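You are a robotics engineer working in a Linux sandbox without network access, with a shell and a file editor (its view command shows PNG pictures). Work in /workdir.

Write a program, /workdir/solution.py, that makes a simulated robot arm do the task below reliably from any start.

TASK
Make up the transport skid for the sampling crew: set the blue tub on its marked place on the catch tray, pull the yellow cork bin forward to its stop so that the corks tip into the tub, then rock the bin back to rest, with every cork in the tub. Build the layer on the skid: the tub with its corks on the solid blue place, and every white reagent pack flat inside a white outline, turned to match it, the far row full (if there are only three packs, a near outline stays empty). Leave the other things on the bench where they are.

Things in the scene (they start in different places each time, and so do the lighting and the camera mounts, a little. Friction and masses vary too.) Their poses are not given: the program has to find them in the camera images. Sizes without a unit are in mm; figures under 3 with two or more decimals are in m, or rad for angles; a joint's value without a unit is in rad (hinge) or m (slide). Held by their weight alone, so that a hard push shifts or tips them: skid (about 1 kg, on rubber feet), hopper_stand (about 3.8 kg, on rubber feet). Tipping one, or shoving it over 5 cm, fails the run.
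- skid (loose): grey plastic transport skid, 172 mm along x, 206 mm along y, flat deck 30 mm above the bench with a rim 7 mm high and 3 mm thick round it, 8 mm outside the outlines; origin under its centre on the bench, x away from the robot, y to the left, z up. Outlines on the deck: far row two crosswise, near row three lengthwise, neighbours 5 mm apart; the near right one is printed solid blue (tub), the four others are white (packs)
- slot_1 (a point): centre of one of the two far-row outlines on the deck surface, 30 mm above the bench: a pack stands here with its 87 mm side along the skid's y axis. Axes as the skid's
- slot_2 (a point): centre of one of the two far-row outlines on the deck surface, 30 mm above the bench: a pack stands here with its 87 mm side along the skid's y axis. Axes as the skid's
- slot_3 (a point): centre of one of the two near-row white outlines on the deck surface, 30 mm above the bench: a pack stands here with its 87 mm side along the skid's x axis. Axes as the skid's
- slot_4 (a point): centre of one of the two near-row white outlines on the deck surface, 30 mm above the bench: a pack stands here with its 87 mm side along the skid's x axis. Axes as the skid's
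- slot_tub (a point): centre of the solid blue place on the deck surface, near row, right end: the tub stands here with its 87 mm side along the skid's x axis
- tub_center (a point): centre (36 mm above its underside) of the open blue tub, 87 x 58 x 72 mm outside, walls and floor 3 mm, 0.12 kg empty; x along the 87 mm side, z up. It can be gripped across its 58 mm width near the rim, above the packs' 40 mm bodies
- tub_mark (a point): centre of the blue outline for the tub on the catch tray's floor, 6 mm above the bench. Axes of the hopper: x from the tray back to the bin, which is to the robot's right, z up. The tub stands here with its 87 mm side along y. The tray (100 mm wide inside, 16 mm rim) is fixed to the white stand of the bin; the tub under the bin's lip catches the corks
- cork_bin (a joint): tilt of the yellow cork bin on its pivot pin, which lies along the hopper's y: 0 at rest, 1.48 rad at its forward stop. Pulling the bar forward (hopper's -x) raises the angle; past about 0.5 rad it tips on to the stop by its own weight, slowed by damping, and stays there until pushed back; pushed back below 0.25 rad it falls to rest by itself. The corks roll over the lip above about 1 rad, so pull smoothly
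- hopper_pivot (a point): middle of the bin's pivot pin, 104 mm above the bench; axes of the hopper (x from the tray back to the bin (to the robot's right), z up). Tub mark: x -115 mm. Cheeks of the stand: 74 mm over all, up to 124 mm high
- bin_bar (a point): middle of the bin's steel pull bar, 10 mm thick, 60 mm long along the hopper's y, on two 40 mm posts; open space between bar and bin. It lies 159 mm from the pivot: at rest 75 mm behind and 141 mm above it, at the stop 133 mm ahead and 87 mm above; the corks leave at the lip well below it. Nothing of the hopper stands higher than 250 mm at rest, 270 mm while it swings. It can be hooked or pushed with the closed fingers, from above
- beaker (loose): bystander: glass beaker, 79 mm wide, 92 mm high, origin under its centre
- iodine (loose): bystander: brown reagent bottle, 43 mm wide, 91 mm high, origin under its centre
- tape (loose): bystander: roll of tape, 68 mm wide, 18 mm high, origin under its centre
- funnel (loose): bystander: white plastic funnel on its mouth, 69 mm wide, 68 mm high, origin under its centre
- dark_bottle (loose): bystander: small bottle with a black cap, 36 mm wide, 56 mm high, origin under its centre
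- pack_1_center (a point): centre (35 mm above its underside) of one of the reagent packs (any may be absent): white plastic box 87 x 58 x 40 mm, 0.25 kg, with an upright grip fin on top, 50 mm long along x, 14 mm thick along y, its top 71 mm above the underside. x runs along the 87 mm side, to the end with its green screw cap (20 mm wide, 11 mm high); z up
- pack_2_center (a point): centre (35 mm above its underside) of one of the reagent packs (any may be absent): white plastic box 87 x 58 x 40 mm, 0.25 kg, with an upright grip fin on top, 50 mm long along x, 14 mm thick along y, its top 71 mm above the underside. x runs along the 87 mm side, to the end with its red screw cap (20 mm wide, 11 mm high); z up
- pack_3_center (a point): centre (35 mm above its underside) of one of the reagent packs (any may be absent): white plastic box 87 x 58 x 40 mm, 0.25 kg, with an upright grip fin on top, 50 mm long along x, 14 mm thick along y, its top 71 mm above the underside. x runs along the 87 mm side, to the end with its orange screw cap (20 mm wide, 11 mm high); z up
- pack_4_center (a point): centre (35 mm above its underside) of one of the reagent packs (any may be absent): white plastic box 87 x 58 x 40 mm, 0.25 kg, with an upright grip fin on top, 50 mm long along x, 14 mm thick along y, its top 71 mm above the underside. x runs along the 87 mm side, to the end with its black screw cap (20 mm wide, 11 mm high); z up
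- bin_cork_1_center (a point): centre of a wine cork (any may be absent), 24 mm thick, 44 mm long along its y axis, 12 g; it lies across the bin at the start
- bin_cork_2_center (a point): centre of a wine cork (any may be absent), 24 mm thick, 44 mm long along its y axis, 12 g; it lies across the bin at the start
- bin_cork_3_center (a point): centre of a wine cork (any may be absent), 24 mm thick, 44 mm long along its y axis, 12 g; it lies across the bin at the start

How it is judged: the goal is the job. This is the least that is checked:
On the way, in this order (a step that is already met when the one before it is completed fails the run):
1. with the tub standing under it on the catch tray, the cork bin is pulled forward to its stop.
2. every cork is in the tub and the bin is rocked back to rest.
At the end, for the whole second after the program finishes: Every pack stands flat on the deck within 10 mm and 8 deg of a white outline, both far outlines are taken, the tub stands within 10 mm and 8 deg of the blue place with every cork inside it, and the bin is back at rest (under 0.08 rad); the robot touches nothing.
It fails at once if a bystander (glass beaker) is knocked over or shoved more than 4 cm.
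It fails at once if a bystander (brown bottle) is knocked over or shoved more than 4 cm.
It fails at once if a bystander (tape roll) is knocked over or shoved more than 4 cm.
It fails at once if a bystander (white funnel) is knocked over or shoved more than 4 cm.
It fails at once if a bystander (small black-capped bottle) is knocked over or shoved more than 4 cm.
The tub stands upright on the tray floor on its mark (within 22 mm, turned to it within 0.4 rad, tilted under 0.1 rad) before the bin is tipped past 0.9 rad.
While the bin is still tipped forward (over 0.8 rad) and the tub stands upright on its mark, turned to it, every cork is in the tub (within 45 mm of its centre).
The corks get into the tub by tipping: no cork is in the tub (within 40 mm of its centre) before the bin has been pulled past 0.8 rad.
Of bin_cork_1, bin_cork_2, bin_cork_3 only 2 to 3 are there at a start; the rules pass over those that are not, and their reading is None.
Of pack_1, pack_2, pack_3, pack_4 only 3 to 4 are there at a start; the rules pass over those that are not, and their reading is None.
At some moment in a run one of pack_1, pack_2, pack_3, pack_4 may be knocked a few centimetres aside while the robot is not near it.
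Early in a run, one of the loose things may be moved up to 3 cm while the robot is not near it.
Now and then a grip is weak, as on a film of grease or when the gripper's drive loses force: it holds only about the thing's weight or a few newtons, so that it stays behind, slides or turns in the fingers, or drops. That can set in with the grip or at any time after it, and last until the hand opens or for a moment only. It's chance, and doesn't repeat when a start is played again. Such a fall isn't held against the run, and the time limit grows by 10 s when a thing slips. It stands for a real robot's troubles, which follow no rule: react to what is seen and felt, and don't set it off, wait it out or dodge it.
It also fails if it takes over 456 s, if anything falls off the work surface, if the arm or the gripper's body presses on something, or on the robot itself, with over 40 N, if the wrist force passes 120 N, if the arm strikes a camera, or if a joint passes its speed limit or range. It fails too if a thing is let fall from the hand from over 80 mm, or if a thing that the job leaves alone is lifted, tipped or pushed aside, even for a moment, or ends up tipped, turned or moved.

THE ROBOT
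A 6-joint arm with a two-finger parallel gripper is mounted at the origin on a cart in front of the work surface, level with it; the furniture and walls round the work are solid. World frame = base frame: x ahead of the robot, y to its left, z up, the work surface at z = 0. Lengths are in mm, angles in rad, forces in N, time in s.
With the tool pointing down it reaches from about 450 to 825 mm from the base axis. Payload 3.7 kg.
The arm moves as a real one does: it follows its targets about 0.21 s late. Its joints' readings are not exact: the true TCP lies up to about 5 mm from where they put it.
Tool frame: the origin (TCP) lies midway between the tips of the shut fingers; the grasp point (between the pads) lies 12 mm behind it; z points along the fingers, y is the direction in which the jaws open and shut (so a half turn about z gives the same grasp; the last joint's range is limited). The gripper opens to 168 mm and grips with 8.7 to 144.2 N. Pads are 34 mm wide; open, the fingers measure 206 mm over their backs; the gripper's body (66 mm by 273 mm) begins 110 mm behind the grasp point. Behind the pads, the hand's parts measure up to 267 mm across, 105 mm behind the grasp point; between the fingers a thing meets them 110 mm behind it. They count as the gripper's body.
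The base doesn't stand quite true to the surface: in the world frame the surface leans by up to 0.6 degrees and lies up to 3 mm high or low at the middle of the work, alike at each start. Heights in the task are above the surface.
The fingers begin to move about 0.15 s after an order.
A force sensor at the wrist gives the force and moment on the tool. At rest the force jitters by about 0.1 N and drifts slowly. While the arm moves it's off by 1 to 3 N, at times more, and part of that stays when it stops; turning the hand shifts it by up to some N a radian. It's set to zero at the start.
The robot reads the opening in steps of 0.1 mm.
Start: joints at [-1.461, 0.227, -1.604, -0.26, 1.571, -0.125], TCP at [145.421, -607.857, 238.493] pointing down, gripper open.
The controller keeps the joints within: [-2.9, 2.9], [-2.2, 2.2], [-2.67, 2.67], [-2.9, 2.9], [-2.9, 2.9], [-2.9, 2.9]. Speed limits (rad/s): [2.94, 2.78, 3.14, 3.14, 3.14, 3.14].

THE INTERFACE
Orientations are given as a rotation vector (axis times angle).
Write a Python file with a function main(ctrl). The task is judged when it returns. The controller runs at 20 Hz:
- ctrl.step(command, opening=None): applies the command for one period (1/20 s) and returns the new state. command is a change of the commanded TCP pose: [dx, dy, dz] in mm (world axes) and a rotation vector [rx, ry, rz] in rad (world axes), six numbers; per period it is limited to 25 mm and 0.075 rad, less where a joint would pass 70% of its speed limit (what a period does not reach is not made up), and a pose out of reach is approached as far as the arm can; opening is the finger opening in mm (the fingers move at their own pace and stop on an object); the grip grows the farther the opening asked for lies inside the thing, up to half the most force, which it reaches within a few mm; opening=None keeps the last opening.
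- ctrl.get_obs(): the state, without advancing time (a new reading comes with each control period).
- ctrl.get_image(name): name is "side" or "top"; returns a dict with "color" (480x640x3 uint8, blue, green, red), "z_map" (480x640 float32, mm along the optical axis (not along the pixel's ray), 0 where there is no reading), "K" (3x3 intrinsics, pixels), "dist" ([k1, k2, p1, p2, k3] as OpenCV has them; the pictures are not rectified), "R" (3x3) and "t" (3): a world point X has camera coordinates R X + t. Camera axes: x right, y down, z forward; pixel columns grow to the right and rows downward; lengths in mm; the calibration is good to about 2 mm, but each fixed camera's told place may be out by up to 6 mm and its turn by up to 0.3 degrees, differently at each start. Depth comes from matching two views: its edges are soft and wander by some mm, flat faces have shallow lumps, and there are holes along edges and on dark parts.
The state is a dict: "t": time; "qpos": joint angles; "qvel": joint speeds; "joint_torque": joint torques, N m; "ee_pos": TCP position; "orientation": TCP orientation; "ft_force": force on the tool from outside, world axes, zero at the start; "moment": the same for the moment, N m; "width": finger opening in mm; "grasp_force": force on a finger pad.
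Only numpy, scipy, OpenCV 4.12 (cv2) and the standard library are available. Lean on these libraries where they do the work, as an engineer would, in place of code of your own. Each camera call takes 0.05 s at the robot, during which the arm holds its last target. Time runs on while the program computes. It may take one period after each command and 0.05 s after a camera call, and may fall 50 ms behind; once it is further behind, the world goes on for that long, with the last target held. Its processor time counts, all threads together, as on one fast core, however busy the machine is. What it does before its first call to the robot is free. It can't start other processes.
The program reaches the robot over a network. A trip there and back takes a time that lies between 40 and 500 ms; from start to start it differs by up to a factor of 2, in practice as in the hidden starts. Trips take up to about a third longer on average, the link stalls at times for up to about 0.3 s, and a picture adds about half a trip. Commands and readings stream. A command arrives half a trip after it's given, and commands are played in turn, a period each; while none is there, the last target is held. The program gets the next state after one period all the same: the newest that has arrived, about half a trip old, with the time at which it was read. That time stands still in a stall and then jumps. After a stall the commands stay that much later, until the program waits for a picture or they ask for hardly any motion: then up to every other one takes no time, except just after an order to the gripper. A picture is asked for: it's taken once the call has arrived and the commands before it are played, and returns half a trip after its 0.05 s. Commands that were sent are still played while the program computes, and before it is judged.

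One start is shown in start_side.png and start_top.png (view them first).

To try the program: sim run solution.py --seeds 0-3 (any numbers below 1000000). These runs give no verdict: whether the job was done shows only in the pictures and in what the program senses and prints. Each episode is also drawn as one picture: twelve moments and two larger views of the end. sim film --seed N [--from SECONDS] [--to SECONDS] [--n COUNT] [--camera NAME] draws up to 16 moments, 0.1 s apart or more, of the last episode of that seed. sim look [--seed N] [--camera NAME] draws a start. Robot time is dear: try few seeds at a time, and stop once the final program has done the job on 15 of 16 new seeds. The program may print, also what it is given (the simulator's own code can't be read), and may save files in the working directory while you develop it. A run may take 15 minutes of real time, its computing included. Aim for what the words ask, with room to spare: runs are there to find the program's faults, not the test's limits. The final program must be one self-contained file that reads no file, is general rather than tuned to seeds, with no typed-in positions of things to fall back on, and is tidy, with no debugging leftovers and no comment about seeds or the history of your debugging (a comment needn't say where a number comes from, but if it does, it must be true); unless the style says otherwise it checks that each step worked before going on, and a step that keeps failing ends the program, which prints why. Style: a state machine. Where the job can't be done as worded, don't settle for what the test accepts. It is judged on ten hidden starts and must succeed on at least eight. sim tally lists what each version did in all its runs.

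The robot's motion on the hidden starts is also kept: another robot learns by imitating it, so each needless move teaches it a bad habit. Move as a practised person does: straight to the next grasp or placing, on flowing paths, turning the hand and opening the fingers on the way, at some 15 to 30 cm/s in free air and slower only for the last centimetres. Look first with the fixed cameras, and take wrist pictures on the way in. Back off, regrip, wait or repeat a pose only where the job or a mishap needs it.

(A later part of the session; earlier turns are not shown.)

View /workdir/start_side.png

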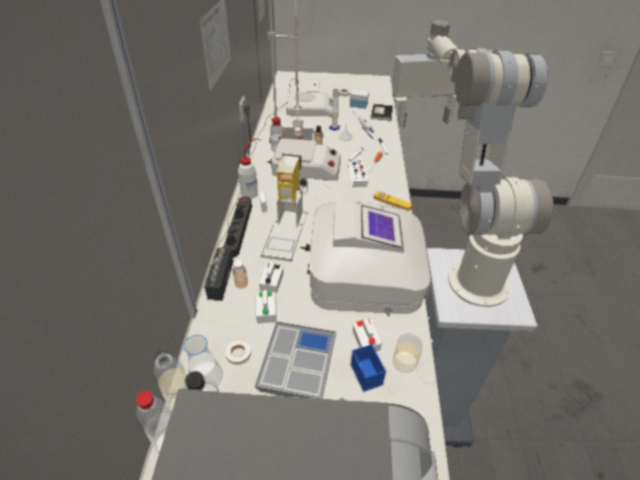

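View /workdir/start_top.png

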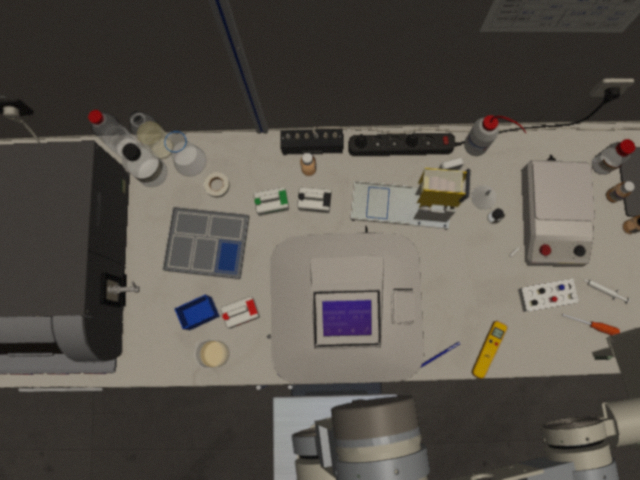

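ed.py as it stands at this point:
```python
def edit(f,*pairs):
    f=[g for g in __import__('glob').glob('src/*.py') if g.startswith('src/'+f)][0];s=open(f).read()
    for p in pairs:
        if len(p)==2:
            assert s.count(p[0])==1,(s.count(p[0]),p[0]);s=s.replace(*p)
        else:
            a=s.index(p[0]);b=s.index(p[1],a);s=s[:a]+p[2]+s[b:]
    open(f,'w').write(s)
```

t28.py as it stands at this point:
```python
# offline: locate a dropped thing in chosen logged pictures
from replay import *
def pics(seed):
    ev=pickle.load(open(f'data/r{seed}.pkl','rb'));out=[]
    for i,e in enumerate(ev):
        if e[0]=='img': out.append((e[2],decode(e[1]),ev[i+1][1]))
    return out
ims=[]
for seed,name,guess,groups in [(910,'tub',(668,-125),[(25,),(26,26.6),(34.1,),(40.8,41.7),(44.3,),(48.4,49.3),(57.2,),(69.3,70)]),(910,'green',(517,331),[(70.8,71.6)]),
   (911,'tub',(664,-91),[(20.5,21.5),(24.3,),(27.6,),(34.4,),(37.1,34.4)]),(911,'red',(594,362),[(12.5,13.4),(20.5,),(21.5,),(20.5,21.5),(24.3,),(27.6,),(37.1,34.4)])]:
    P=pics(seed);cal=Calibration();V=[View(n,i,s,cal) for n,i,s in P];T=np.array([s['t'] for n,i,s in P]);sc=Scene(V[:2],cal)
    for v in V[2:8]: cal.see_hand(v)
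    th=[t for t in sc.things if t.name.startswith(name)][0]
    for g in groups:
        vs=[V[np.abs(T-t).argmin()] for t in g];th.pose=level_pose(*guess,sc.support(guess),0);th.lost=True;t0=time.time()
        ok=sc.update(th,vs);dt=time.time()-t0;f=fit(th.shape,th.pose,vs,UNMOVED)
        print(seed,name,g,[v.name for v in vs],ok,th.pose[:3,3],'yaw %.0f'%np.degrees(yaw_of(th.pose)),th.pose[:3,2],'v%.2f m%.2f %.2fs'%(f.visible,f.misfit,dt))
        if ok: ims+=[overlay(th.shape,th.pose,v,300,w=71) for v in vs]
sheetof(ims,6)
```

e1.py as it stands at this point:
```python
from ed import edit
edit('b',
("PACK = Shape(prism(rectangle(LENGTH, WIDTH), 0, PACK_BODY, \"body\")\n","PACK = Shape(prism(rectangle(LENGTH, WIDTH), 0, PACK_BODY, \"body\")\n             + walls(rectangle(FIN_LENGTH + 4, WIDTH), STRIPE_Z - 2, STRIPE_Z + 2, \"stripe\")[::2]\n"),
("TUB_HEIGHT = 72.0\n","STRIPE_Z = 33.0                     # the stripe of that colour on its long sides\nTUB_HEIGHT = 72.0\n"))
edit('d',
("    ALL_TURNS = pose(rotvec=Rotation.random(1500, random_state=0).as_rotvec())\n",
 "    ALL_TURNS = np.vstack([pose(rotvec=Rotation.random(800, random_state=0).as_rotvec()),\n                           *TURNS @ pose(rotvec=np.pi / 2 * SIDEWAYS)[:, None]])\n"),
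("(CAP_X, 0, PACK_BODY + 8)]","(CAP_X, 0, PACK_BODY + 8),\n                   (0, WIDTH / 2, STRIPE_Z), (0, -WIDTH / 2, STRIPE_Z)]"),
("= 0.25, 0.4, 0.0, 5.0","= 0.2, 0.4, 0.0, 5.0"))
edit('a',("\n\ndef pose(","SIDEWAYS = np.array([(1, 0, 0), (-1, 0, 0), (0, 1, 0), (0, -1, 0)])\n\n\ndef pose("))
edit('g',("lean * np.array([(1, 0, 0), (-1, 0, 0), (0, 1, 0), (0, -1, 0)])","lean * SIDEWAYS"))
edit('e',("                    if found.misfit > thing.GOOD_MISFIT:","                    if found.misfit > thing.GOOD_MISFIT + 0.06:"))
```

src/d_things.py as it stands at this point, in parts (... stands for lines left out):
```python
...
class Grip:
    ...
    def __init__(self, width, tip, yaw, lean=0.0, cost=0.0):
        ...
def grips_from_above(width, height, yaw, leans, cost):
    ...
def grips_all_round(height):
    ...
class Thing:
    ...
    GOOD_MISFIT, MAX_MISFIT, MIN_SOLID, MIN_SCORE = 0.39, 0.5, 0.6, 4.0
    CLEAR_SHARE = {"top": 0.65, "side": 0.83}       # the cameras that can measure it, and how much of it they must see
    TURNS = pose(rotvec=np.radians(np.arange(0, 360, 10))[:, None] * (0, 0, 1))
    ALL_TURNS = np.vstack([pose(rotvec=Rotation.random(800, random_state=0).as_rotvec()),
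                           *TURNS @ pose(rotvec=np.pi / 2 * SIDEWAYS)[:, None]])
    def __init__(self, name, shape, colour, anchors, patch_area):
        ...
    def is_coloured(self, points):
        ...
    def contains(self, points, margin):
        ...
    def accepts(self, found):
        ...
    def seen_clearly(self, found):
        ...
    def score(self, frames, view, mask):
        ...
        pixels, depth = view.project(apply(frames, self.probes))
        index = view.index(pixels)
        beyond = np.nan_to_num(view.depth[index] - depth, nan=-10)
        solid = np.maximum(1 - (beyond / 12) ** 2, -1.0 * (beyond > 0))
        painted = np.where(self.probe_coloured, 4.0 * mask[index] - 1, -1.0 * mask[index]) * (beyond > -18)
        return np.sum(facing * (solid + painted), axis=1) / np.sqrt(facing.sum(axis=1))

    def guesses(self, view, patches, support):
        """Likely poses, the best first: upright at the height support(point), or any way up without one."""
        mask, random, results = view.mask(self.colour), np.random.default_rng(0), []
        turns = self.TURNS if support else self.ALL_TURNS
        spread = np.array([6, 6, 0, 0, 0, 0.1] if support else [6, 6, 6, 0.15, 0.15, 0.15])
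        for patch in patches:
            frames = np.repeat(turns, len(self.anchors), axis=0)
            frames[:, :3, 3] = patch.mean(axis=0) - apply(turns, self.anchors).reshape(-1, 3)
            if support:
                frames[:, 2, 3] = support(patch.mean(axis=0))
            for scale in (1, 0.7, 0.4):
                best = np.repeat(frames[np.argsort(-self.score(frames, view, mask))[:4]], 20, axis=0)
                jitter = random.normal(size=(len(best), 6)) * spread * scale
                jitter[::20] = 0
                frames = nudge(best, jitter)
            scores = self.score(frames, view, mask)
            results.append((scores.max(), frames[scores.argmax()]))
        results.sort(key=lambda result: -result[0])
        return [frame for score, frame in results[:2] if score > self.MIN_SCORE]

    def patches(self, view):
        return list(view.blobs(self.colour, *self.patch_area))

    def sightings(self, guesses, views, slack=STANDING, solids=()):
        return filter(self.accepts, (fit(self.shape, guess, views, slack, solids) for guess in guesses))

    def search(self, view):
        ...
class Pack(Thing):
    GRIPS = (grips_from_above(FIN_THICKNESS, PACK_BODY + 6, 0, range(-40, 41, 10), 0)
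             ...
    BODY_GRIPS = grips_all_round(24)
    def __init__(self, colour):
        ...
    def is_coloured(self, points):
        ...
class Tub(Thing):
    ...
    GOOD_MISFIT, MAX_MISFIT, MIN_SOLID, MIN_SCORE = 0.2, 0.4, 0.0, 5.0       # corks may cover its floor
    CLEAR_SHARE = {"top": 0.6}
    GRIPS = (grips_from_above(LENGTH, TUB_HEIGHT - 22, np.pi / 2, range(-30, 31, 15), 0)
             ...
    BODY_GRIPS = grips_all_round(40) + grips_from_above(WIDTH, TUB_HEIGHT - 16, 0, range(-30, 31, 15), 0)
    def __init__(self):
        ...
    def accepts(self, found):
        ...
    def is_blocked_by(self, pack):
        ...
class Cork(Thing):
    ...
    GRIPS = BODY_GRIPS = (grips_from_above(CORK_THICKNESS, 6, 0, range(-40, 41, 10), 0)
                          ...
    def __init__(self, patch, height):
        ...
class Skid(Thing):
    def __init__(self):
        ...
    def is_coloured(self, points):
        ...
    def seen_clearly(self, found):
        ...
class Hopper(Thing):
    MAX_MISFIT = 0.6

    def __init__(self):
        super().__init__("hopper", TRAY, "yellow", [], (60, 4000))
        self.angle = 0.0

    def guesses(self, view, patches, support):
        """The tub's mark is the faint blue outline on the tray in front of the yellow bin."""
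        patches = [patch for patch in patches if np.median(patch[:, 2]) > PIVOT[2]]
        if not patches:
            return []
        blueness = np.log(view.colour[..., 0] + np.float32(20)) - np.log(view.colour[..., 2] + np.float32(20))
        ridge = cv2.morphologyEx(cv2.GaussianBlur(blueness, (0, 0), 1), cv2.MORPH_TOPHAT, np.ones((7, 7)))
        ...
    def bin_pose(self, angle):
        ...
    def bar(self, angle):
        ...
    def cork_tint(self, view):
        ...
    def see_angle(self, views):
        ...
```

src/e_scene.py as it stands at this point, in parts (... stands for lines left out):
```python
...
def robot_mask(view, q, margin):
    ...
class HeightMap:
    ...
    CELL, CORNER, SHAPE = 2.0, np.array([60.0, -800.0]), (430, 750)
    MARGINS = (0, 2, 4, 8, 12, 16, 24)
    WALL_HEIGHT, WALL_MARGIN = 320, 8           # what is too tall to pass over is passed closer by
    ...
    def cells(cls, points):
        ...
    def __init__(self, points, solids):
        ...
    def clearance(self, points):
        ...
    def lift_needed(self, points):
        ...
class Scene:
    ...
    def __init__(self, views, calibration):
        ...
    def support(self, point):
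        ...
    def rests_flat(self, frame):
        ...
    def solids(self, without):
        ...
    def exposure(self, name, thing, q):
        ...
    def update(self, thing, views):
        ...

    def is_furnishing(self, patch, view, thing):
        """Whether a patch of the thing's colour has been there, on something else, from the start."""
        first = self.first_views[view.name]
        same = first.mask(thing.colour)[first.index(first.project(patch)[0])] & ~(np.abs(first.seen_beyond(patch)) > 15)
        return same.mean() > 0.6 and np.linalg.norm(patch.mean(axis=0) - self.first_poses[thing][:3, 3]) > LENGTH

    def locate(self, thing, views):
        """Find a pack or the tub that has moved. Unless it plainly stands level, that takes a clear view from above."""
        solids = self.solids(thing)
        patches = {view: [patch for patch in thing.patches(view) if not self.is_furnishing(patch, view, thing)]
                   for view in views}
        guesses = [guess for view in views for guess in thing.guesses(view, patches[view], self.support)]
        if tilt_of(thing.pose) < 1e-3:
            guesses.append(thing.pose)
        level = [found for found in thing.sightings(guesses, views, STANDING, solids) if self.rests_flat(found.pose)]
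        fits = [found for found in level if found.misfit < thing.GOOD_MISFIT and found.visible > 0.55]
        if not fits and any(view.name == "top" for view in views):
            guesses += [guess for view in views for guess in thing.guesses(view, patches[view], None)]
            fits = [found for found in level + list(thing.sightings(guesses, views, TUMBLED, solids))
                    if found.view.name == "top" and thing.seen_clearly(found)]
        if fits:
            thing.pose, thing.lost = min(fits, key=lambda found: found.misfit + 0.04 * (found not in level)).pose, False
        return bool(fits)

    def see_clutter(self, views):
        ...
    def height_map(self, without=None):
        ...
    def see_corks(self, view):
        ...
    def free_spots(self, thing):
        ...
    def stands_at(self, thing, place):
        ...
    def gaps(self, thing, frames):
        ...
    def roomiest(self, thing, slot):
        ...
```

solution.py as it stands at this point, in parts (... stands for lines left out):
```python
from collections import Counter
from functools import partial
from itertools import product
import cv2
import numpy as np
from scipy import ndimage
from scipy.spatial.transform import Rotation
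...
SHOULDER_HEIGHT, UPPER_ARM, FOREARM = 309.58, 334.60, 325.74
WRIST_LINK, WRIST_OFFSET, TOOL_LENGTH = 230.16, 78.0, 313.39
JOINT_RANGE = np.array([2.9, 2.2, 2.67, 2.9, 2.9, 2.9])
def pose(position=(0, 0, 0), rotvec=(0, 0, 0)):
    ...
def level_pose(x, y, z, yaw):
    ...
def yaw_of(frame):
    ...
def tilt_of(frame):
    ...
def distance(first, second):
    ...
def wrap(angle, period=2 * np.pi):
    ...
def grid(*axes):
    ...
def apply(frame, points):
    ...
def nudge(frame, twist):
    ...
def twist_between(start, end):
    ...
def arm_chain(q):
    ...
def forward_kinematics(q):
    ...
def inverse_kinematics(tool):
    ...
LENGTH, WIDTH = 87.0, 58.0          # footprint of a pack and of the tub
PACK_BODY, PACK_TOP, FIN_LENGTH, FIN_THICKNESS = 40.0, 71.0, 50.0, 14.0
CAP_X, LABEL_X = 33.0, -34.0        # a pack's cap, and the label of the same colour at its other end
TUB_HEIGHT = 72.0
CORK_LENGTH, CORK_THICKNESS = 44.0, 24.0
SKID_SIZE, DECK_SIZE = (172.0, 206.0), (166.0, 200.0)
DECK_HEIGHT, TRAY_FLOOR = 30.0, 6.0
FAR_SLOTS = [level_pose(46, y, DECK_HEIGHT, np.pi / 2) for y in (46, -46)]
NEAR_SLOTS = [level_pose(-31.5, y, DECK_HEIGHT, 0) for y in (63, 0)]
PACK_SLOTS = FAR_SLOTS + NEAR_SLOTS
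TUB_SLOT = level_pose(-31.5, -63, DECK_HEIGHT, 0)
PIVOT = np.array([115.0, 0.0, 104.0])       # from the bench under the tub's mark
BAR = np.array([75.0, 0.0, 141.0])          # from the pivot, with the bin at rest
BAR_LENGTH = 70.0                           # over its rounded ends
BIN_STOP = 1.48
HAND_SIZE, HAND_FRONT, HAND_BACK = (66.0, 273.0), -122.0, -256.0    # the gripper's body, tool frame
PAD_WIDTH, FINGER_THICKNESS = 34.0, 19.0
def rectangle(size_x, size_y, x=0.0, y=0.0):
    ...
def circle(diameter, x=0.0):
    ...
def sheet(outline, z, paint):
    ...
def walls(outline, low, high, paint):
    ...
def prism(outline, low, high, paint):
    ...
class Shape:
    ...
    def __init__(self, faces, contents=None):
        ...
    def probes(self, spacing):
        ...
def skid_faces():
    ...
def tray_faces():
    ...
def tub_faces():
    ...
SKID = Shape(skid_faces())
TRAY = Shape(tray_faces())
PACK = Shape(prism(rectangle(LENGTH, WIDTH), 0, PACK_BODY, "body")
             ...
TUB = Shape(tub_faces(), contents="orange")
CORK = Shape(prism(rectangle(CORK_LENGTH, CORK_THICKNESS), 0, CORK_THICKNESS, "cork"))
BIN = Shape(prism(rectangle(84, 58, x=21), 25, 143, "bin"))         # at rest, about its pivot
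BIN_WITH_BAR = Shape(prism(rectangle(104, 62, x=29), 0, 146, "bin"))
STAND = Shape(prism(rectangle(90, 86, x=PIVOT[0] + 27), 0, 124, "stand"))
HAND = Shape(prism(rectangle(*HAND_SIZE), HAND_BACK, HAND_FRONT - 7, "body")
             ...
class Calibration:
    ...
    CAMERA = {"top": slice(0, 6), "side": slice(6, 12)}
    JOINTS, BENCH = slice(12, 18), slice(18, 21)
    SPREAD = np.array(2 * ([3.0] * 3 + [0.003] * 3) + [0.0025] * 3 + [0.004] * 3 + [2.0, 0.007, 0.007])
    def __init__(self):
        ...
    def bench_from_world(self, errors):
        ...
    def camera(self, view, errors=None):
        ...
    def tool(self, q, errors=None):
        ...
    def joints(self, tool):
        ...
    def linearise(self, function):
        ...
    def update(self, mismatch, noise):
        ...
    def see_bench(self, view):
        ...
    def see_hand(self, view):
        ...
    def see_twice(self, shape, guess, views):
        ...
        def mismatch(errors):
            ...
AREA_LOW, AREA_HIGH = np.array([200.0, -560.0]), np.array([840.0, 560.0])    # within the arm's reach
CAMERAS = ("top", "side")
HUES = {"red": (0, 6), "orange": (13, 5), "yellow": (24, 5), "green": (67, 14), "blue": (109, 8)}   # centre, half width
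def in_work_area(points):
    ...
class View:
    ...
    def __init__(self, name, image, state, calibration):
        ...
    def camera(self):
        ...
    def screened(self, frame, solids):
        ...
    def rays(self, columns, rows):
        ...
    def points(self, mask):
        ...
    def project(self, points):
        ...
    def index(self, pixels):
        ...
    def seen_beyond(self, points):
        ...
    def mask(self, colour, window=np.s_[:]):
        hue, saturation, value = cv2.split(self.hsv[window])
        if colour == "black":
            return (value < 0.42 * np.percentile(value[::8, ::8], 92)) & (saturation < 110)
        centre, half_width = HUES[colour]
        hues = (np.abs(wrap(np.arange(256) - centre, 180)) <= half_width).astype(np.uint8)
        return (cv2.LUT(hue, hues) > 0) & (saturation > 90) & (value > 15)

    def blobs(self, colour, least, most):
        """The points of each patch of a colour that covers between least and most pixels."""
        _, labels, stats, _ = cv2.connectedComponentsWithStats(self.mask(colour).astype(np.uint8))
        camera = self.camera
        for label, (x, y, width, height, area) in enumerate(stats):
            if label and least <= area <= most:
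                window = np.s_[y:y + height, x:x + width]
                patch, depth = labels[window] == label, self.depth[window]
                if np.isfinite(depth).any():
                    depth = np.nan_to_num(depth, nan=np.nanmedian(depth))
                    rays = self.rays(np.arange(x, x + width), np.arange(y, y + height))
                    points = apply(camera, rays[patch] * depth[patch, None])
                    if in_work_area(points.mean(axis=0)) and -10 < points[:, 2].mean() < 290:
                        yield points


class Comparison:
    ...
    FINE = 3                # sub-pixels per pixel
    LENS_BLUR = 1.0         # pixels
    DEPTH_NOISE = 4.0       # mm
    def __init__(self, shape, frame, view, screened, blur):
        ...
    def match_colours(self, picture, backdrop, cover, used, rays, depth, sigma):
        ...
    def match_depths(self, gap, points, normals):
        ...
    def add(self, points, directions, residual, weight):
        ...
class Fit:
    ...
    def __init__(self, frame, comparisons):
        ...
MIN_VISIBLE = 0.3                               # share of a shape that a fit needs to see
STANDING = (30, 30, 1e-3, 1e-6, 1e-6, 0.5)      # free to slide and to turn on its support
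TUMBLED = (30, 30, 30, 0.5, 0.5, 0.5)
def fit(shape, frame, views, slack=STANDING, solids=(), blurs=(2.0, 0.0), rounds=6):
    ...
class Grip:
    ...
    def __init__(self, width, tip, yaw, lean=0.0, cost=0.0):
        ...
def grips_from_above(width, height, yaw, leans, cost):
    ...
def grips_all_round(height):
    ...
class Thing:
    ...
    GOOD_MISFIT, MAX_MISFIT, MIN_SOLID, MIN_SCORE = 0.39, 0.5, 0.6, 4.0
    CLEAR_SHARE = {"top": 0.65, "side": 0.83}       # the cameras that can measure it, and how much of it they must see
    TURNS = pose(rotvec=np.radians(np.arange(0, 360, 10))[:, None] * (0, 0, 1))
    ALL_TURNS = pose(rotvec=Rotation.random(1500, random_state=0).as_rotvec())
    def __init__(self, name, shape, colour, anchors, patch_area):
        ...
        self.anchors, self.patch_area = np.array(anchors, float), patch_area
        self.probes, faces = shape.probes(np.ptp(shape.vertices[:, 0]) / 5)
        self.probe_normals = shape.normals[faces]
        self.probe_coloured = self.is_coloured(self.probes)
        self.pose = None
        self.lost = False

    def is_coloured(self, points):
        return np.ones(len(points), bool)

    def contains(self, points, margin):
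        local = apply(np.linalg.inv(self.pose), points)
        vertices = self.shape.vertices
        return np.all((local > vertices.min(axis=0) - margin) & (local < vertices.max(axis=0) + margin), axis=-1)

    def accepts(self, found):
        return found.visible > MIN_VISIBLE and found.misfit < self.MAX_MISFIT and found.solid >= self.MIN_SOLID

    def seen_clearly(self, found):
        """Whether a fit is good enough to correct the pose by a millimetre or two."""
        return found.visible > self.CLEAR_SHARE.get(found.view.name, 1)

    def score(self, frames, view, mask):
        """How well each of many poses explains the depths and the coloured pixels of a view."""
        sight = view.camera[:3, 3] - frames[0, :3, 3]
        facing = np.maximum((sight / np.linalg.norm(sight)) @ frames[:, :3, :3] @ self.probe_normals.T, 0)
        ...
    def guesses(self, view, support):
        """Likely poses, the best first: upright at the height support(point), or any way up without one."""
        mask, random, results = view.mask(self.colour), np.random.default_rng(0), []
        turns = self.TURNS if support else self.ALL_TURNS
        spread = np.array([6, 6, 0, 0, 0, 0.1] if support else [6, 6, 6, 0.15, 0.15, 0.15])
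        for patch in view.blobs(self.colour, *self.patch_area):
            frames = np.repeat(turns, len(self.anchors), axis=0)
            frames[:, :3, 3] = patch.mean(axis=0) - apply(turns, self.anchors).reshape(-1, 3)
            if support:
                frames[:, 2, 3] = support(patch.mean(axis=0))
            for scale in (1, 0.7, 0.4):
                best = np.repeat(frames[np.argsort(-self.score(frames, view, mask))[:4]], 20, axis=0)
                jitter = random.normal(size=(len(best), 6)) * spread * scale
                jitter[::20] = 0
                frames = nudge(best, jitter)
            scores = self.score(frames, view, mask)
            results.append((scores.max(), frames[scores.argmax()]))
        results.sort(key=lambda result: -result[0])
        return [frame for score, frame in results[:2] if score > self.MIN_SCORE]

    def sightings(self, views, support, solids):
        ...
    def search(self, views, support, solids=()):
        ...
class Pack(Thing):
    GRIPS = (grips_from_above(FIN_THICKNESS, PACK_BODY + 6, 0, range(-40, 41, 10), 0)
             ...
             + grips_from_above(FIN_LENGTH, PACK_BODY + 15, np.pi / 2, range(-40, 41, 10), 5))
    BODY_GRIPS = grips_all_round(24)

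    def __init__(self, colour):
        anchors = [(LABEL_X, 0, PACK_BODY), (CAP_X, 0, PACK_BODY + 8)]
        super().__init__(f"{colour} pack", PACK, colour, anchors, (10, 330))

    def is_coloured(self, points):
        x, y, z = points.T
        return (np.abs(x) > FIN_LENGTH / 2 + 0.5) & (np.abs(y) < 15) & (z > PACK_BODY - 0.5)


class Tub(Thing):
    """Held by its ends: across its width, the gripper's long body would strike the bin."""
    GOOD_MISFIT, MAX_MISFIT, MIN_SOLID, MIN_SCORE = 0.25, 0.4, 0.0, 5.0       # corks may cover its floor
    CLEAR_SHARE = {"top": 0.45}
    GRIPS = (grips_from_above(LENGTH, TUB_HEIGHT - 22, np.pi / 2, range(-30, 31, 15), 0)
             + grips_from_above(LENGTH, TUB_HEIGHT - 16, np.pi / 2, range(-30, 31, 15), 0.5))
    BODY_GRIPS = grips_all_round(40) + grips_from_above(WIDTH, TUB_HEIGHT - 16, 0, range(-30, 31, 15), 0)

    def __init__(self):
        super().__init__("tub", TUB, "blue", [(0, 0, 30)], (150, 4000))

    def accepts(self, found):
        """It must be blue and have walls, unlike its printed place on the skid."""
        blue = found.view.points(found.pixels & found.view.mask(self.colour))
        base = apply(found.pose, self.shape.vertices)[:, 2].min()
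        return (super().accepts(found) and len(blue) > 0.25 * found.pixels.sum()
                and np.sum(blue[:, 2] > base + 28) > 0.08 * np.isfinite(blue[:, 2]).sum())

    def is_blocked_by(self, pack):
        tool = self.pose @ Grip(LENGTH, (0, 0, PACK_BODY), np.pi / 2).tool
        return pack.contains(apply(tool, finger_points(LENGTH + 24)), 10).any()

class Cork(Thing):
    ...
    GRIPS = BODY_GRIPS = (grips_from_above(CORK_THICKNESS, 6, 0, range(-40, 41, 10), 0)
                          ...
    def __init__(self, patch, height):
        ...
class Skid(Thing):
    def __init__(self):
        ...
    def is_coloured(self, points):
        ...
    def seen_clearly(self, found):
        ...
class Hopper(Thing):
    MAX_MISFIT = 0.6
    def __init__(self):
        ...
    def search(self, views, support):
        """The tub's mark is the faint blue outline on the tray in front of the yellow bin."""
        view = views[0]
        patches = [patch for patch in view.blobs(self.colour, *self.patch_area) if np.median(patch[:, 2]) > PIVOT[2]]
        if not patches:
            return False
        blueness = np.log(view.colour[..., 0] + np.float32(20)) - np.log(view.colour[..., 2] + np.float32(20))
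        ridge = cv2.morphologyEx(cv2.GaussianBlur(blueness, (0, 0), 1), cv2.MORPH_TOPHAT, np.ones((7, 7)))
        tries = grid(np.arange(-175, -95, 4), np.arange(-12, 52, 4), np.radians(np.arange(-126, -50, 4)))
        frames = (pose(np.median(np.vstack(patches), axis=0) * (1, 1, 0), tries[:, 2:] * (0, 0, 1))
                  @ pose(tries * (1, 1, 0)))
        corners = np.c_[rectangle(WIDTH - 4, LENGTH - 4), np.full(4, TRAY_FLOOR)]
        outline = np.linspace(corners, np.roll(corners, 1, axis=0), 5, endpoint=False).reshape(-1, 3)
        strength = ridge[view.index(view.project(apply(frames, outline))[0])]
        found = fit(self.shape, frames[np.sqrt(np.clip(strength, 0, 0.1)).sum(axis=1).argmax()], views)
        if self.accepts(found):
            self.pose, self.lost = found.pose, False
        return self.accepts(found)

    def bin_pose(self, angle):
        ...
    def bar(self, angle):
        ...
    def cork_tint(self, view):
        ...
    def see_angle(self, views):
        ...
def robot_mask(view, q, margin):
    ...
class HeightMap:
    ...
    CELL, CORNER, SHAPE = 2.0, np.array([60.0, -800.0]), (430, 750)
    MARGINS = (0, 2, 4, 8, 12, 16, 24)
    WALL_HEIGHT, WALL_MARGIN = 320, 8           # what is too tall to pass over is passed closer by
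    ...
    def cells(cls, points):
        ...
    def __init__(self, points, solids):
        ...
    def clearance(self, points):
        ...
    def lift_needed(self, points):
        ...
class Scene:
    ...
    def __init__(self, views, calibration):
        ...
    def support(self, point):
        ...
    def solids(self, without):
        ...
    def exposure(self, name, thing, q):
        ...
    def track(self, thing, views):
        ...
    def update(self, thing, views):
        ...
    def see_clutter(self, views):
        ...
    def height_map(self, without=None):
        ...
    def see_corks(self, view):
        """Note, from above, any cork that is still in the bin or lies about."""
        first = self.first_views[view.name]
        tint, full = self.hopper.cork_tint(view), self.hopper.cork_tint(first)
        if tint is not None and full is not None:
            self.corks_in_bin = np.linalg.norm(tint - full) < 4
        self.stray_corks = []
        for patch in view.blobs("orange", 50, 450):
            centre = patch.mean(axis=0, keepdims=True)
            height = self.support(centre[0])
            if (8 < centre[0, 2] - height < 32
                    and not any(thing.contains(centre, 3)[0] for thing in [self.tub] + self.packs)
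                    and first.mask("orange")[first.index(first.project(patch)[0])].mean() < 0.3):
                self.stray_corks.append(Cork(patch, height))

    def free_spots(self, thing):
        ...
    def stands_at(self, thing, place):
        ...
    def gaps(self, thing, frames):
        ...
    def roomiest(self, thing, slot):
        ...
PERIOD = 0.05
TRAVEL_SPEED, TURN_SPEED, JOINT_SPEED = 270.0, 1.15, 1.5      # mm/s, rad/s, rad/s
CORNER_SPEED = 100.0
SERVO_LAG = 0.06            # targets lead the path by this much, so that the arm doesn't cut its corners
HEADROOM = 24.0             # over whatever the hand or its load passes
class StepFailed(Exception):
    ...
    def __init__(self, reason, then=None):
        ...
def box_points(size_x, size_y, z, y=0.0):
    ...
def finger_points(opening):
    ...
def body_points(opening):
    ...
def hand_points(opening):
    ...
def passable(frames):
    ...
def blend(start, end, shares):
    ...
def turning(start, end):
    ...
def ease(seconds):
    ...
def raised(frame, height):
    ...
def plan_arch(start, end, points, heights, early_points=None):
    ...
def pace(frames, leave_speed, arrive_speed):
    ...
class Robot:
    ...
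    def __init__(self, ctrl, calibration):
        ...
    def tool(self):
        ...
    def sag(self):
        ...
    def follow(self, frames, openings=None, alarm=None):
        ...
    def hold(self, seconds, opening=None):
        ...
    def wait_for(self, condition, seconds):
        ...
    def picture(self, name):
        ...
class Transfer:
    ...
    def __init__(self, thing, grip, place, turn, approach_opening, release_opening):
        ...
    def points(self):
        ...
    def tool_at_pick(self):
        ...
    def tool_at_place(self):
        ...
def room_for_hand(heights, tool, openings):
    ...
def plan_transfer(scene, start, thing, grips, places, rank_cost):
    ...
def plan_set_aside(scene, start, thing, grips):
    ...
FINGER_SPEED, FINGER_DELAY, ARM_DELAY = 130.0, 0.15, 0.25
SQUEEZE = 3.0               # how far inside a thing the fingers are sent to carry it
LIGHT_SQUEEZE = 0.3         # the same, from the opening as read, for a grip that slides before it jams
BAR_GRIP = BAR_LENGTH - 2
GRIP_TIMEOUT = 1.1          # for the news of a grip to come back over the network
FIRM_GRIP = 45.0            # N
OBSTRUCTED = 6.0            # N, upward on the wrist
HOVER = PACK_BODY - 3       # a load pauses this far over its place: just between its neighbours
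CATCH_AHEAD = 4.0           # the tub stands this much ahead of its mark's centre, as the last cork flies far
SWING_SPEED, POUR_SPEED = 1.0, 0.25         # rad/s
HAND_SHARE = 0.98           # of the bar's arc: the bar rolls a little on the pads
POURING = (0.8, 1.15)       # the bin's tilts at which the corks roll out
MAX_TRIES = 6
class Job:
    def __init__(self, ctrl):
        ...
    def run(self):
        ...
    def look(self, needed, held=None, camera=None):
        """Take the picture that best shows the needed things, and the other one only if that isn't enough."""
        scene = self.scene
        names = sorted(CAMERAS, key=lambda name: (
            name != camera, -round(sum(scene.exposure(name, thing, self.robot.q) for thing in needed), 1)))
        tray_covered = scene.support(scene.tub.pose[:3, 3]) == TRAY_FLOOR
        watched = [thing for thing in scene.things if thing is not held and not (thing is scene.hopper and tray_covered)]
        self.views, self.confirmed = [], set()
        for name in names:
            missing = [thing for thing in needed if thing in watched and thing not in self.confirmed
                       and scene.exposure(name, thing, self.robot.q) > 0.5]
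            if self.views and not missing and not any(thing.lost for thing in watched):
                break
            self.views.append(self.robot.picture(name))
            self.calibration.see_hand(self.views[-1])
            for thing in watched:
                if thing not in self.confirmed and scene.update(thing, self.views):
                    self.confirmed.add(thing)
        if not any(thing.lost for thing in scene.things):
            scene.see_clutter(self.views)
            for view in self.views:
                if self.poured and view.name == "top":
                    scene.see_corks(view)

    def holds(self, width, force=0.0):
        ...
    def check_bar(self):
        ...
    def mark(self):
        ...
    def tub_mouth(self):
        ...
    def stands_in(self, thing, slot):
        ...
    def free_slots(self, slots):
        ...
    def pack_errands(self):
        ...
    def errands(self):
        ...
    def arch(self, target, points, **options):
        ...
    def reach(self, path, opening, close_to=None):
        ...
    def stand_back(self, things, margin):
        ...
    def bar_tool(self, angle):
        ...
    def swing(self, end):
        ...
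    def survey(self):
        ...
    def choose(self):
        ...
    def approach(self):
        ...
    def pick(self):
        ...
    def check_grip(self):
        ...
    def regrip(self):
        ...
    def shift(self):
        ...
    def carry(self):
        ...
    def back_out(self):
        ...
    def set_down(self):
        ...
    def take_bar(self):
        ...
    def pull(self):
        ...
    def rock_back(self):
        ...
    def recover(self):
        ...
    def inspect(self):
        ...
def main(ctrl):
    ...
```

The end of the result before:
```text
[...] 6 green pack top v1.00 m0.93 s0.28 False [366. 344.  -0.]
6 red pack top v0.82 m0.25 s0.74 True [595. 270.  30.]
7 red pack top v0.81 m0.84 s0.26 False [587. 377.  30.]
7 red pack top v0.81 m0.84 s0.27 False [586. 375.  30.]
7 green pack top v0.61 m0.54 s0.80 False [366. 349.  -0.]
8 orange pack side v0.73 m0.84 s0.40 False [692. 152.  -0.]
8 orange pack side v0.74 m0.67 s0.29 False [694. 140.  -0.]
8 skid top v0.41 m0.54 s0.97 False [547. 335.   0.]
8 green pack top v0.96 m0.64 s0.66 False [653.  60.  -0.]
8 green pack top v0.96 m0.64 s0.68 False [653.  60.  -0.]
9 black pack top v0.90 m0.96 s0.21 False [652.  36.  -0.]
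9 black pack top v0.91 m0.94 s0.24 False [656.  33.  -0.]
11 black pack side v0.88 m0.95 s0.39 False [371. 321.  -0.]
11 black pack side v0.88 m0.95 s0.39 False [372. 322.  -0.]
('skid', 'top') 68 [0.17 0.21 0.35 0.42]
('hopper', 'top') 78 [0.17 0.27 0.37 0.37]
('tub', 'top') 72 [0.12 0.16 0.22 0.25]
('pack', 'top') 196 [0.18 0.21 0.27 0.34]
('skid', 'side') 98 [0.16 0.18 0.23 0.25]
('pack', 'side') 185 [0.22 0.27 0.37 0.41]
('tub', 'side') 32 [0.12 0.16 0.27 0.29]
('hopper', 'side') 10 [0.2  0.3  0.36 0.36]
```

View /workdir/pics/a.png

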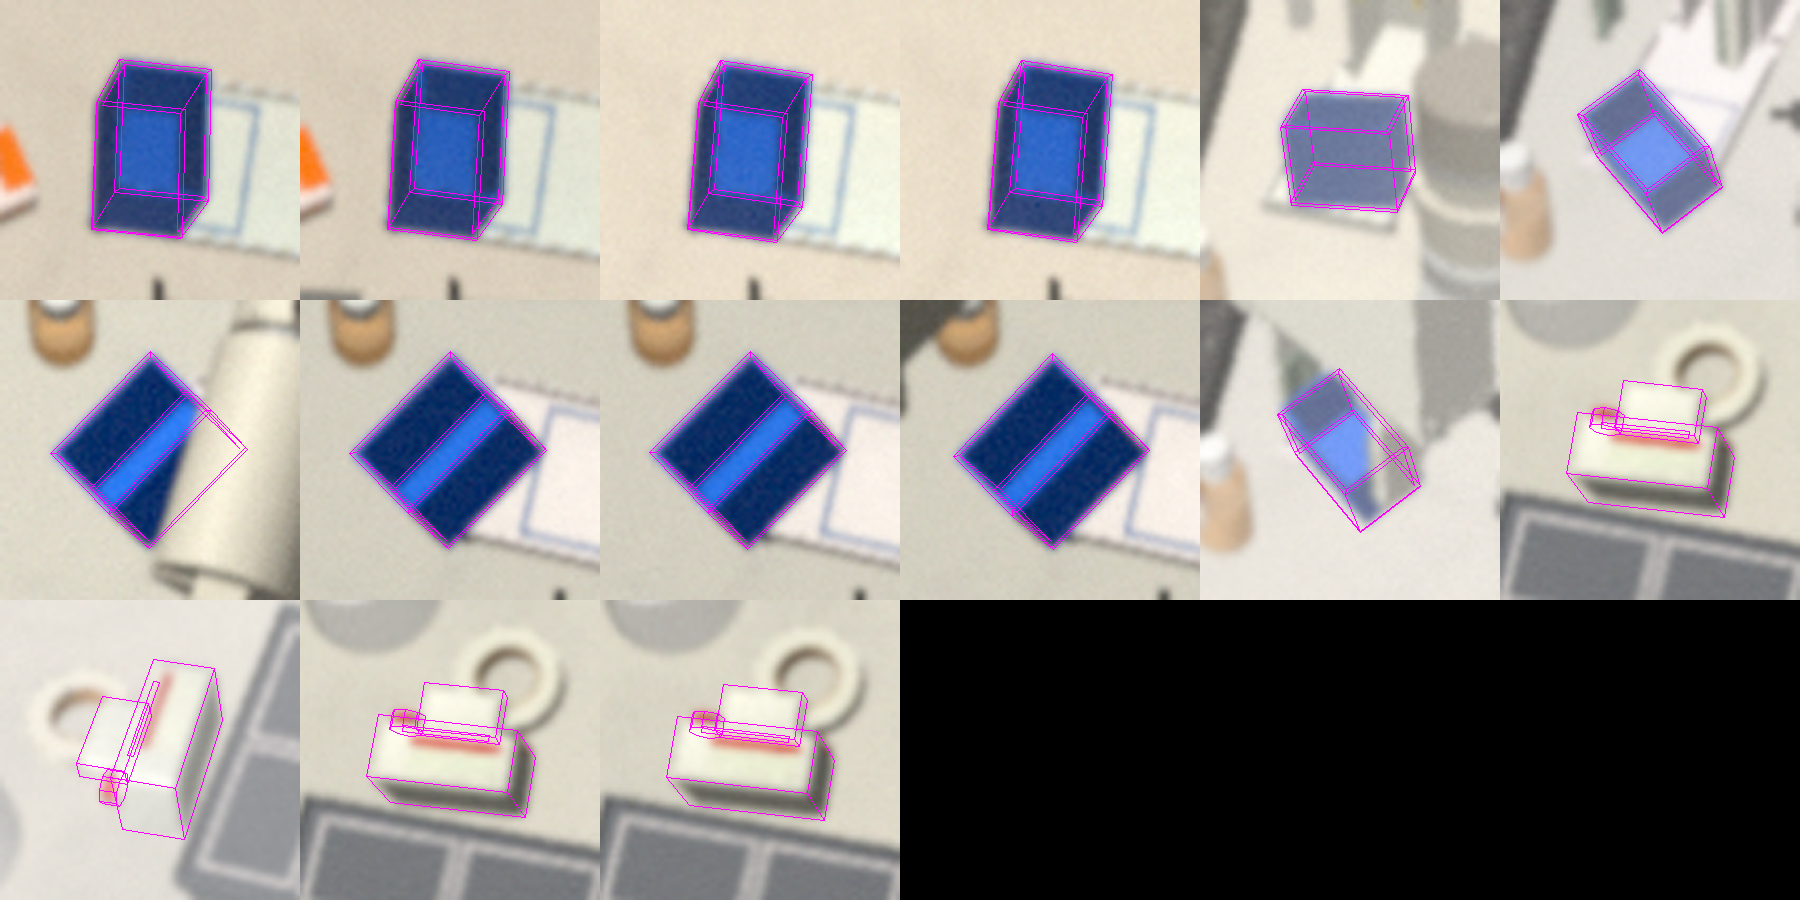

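```bash
cd /workdir && cat > e1.py <<'E'
from ed import edit
edit('b',("STRIPE_Z = 33.0","STRIPE_Z = 26.0"))
edit('d',
("(CAP_X, 0, PACK_BODY + 8),\n                   (0, WIDTH / 2, STRIPE_Z), (0, -WIDTH / 2, STRIPE_Z)]","(CAP_X, 0, PACK_BODY + 8)]"),
("    def guesses(self, view, patches, support):\n        \"\"\"Likely","    def patches(",'''    def refine(self, frames, view, spread):
        """The scores and poses, best first, that the best of many rough poses lead to."""
        mask, random = view.mask(self.colour), np.random.default_rng(0)
        frames = frames[np.argsort(-self.score(frames, view, mask))[:6]]
        for scale in (1, 0.7, 0.4):
            jitter = random.normal(size=(len(frames), 16, 6)) * spread * scale
            jitter[:, 0] = 0
            frames = nudge(np.repeat(frames, 16, axis=0), jitter.reshape(-1, 6))
            scores = self.score(frames, view, mask).reshape(-1, 16)
            frames = frames[scores.argmax(axis=1) + 16 * np.arange(len(scores))]
        return sorted(zip(scores.max(axis=1), frames), key=lambda result: -result[0])

    def guesses(self, view, patches, support):
        """Likely upright poses, at the height support(point), for patches of its colour; the best first."""
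        results = []
        for patch in patches:
            frames = np.repeat(self.TURNS, len(self.anchors), axis=0)
            frames[:, :3, 3] = patch.mean(axis=0) - apply(self.TURNS, self.anchors).reshape(-1, 3)
            frames[:, 2, 3] = support(patch.mean(axis=0))
            results.append(self.refine(frames, view, (6, 6, 0, 0, 0, 0.1))[0])
        results.sort(key=lambda result: -result[0])
        return [frame for score, frame in results[:2] if score > self.MIN_SCORE]

    def tumbled_guesses(self, view, lump):
        """Likely poses, any way up, for the points of a lump."""
        centres = lump.mean(axis=0) + grid((-8, 8), (-8, 8), (-22, -8))
        frames = np.vstack(pose(centres)[:, None] @ self.ALL_TURNS @ pose((0, 0, -28)))
        return [frame for _, frame in self.refine(frames, view, (6, 6, 6, 0.15, 0.15, 0.15))[:4]]

'''),
("Rotation.random(800,","Rotation.random(400,"))
edit('e',
("        if not fits and any(view.name","            fits = [found for found in level + list",'''        top = next((view for view in views if view.name == "top"), None)
        if top and not fits:
            guesses += [guess for lump in self.new_lumps(top, thing) for guess in thing.tumbled_guesses(top, lump)]
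'''),
("    def locate(self",'''    def new_lumps(self, view, thing):
        """The points of whatever stands where there was nothing at the start, and may be the thing."""
        first = self.first_views[view.name]
        fresh = view.depth < first.depth - 15
        points = view.points(np.ones_like(fresh)).reshape(*fresh.shape, 3)
        fresh |= (np.linalg.norm(points - self.first_poses[thing][:3, 3], axis=2) < LENGTH + 10) & (points[..., 2] > 15)
        fresh &= ~robot_mask(view, view.q, 10) & ~view.screened(thing.pose, ())
        for other in [self.tub] + self.packs:
            if other is not thing and not other.lost:
                fresh[fresh] = ~other.contains(points[fresh], 4)
        return view.blobs(cv2.morphologyEx(fresh.astype(np.uint8), cv2.MORPH_OPEN, np.ones((5, 5))), 250, 2500)

    def locate(self'''),
('view.blobs("orange", 50, 450)','view.blobs(view.mask("orange"), 50, 450)'))
edit('d',("view.blobs(self.colour, *self.patch_area)","view.blobs(view.mask(self.colour), *self.patch_area)"))
edit('c',("    def blobs(self, colour, least, most):","    def blobs(self, mask, least, most):"),("each patch of a colour that","each patch of a mask that"),("self.mask(colour).astype(np.uint8))","mask.astype(np.uint8))"))
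E
python3 e1.py; python3 t28.py
```

```text
910 tub (25,) ['side'] False [ 668. -125.    6.] yaw 0 [0. 0. 1.] v0.30 m0.60 0.23s
910 tub (26, 26.6) ['side', 'top'] False [ 668. -125.    6.] yaw 0 [0. 0. 1.] v0.35 m0.68 1.65s
910 tub (34.1,) ['top'] True [660.78 -84.62  18.35] yaw -4 [ 0.08 -0.18  0.98] v1.00 m0.10 1.57s
910 tub (40.8, 41.7) ['side', 'top'] False [ 668. -125.    6.] yaw 0 [0. 0. 1.] v0.39 m0.86 1.57s
910 tub (44.3,) ['top'] True [660.6  -85.8   17.91] yaw -6 [ 0.06 -0.15  0.99] v1.00 m0.11 1.62s
910 tub (48.4, 49.3) ['side', 'top'] False [ 668. -125.    6.] yaw 0 [0. 0. 1.] v0.41 m0.89 1.55s
910 tub (57.2,) ['top'] True [658.62 -86.23  20.72] yaw -6 [ 0.09 -0.18  0.98] v1.00 m0.13 1.60s
910 tub (69.3, 70) ['top', 'side'] True [659.99 -86.48  16.53] yaw -6 [ 0.07 -0.17  0.98] v0.97 m0.11 2.07s
910 green (70.8, 71.6) ['top', 'side'] False [517. 331.  30.] yaw 0 [0. 0. 1.] v0.27 m0.92 1.18s
911 tub (20.5, 21.5) ['side', 'top'] True [665.54 -36.37  15.89] yaw 135 [0.05 0.33 0.94] v0.73 m0.15 2.64s
911 tub (24.3,) ['top'] True [665.37 -35.95  14.9 ] yaw 135 [0.06 0.33 0.94] v0.98 m0.11 1.79s
911 tub (27.6,) ['top'] True [664.74 -35.69  16.09] yaw 135 [0.07 0.33 0.94] v0.99 m0.11 2.45s
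911 tub (34.4,) ['side'] False [664. -91.   6.] yaw 0 [0. 0. 1.] v0.09 m0.97 0.04s
911 tub (37.1, 34.4) ['top', 'side'] True [664.36 -35.54  15.93] yaw 135 [0.05 0.34 0.94] v1.00 m0.12 1.95s
911 red (12.5, 13.4) ['side', 'top'] True [644.23 321.64  28.53] yaw 84 [ 0.99 -0.1   0.  ] v0.99 m0.24 1.01s
911 red (20.5,) ['side'] False [594. 362.  30.] yaw 0 [0. 0. 1.] v1.00 m0.84 0.20s
911 red (21.5,) ['top'] True [643.7  322.16  28.04] yaw 85 [ 1.   -0.1  -0.02] v0.99 m0.23 0.68s
911 red (20.5, 21.5) ['side', 'top'] True [644.44 321.74  28.02] yaw 85 [ 1.   -0.09 -0.  ] v1.00 m0.25 1.15s
911 red (24.3,) ['top'] True [669.68 -23.96  33.32] yaw 137 [-0.54 -0.69 -0.47] v0.93 m0.19 0.94s
911 red (27.6,) ['top'] True [643.1  321.59  30.22] yaw 84 [ 1.   -0.1  -0.01] v0.99 m0.24 1.46s
911 red (37.1, 34.4) ['top', 'side'] True [665.42 -21.35  32.45] yaw -42 [-0.56 -0.6  -0.57] v0.87 m0.30 2.13s
```

```bash
cd /workdir && cat > e1.py <<'E'
from ed import edit
edit('d',
("    def is_coloured(self, points):\n        x, y, z",'''    def accepts(self, found):
        """It must be mostly white."""
        return super().accepts(found) and np.median(found.view.hsv[found.pixels, 1]) < 80

    def is_coloured(self, points):
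        x, y, z'''))
edit('e',
("        if fits:\n","        fits = [found for found in fits if all(distance(found.pose, other) > 25 for _, other in solids)]\n        if fits:\n"))
edit('g',
("        if not any(thing.lost for thing in scene.things):\n            scene.see_clutter","        dropped = held is not None and self.robot.state[\"grasp_force\"] < 1\n        if not dropped and not any(thing.lost for thing in scene.things):\n            scene.see_clutter"))
E
python3 e1.py; sed -i 's/^        if ok: ims.*/&\n        if ok:\n            sc.see_clutter(vs);st=cal.tool(vs[0].q);mark=lambda:sc.hopper.pose@level_pose(-4,0,6,np.pi\/2)\n            tr=plan_transfer(sc,st,th,th.GRIPS,[mark] if name=="tub" else [partial(sc.roomiest,th,s) for s in FAR_SLOTS],2) or plan_set_aside(sc,st,th,th.BODY_GRIPS+th.GRIPS)\n            print("      plan",tr and (tr.grip.width,tr.approach_opening,tr.tool_at_pick()[:3,3],tr.tool_at_pick()[:3,2],tr.place()[:3,3],tr.tool_at_place()[:3,2]))/' t28.py; python3 t28.py
```

```text
910 tub (25,) ['side'] False [ 668. -125.    6.] yaw 0 [0. 0. 1.] v0.30 m0.60 0.18s
910 tub (26, 26.6) ['side', 'top'] False [ 668. -125.    6.] yaw 0 [0. 0. 1.] v0.35 m0.68 1.33s
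910 tub (34.1,) ['top'] True [660.78 -84.62  18.35] yaw -4 [ 0.08 -0.18  0.98] v1.00 m0.10 1.68s
      plan (87.0, np.float64(123.0), array([664.64, -93.49,  67.4 ]), array([-0.08,  0.18, -0.98]), array([ 666.13, -123.41,    6.  ]), array([ 0., -0., -1.]))
910 tub (40.8, 41.7) ['side', 'top'] False [ 668. -125.    6.] yaw 0 [0. 0. 1.] v0.39 m0.86 1.72s
910 tub (44.3,) ['top'] True [660.6  -85.8   17.91] yaw -6 [ 0.06 -0.15  0.99] v1.00 m0.11 1.66s
      plan (87.0, np.float64(123.0), array([663.37, -93.31,  67.27]), array([-0.06,  0.15, -0.99]), array([ 666.13, -123.41,    6.  ]), array([ 0., -0., -1.]))
910 tub (48.4, 49.3) ['side', 'top'] False [ 668. -125.    6.] yaw 0 [0. 0. 1.] v0.41 m0.89 1.20s
910 tub (57.2,) ['top'] True [658.62 -86.23  20.72] yaw -6 [ 0.09 -0.18  0.98] v1.00 m0.13 1.46s
      plan (87.0, np.float64(123.0), array([663.11, -95.47,  69.66]), array([-0.09,  0.18, -0.98]), array([ 666.13, -123.41,    6.  ]), array([ 0., -0., -1.]))
910 tub (69.3, 70) ['top', 'side'] True [659.99 -86.48  16.53] yaw -6 [ 0.07 -0.17  0.98] v0.97 m0.11 1.62s
      plan (87.0, np.float64(123.0), array([663.53, -95.08,  65.66]), array([-0.07,  0.17, -0.98]), array([ 666.13, -123.41,    6.  ]), array([ 0., -0., -1.]))
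910 green (70.8, 71.6) ['top', 'side'] False [517. 331.  30.] yaw 0 [0. 0. 1.] v0.27 m0.92 0.89s
911 tub (20.5, 21.5) ['side', 'top'] True [665.54 -36.37  15.89] yaw 135 [0.05 0.33 0.94] v0.73 m0.15 3.01s
      plan (87.0, np.float64(123.0), array([668.25, -19.76,  62.98]), array([-0.05, -0.33, -0.94]), array([ 661.88, -102.93,    6.  ]), array([ 0.,  0., -1.]))
911 tub (24.3,) ['top'] True [665.37 -35.95  14.9 ] yaw 135 [0.06 0.33 0.94] v0.98 m0.11 2.24s
      plan (87.0, np.float64(123.0), array([668.48, -19.25,  61.93]), array([-0.06, -0.33, -0.94]), array([ 661.88, -102.93,    6.  ]), array([ 0.,  0., -1.]))
911 tub (27.6,) ['top'] True [664.74 -35.69  16.09] yaw 135 [0.07 0.33 0.94] v0.99 m0.11 2.78s
      plan (87.0, np.float64(123.0), array([668.01, -19.21,  63.18]), array([-0.07, -0.33, -0.94]), array([ 661.88, -102.93,    6.  ]), array([ 0.,  0., -1.]))
911 tub (34.4,) ['side'] False [664. -91.   6.] yaw 0 [0. 0. 1.] v0.09 m0.97 0.06s
911 tub (37.1, 34.4) ['top', 'side'] True [664.36 -35.54  15.93] yaw 135 [0.05 0.34 0.94] v1.00 m0.12 2.84s
      plan (87.0, np.float64(123.0), array([667.05, -18.47,  62.85]), array([-0.05, -0.34, -0.94]), array([ 661.88, -102.93,    6.  ]), array([ 0.,  0., -1.]))
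911 red (12.5, 13.4) ['side', 'top'] True [644.23 321.64  28.53] yaw 84 [ 0.99 -0.1   0.  ] v0.99 m0.24 1.11s
      plan (87.0, np.float64(123.0), array([668.11, 319.23,  28.55]), array([-0.26,  0.01, -0.97]), array([580. , 320. ,  43.9]), array([ 0.72, -0.  , -0.69]))
911 red (20.5,) ['side'] False [594. 362.  30.] yaw 0 [0. 0. 1.] v1.00 m0.84 0.19s
911 red (21.5,) ['top'] True [643.7  322.16  28.04] yaw 85 [ 1.   -0.1  -0.02] v0.99 m0.23 0.57s
      plan (87.0, np.float64(123.0), array([667.58, 319.87,  27.67]), array([-0.27,  0.03, -0.96]), array([580. , 320. ,  43.9]), array([ 0.72, -0.  , -0.69]))
911 red (20.5, 21.5) ['side', 'top'] True [644.44 321.74  28.02] yaw 85 [ 1.   -0.09 -0.  ] v1.00 m0.25 1.15s
      plan (87.0, np.float64(123.0), array([668.34, 319.47,  27.97]), array([-0.26,  0.02, -0.97]), array([580. , 320. ,  43.9]), array([ 0.72, -0.  , -0.69]))
911 red (24.3,) ['top'] True [643.9  321.85  28.12] yaw 84 [ 1.  -0.1 -0. ] v1.00 m0.24 0.91s
      plan (87.0, np.float64(123.0), array([667.79, 319.53,  28.03]), array([-0.26,  0.02, -0.96]), array([580. , 320. ,  43.9]), array([ 0.72, -0.  , -0.69]))
911 red (27.6,) ['top'] True [643.1  321.59  30.22] yaw 84 [ 1.   -0.1  -0.01] v0.99 m0.24 1.61s
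      plan (87.0, np.float64(123.0), array([666.98, 319.27,  29.87]), array([-0.27,  0.02, -0.96]), array([580. , 320. ,  43.9]), array([ 0.72, -0.  , -0.69]))
911 red (37.1, 34.4) ['top', 'side'] False [594. 362.  30.] yaw 0 [0. 0. 1.] v1.00 m0.70 2.19s
```

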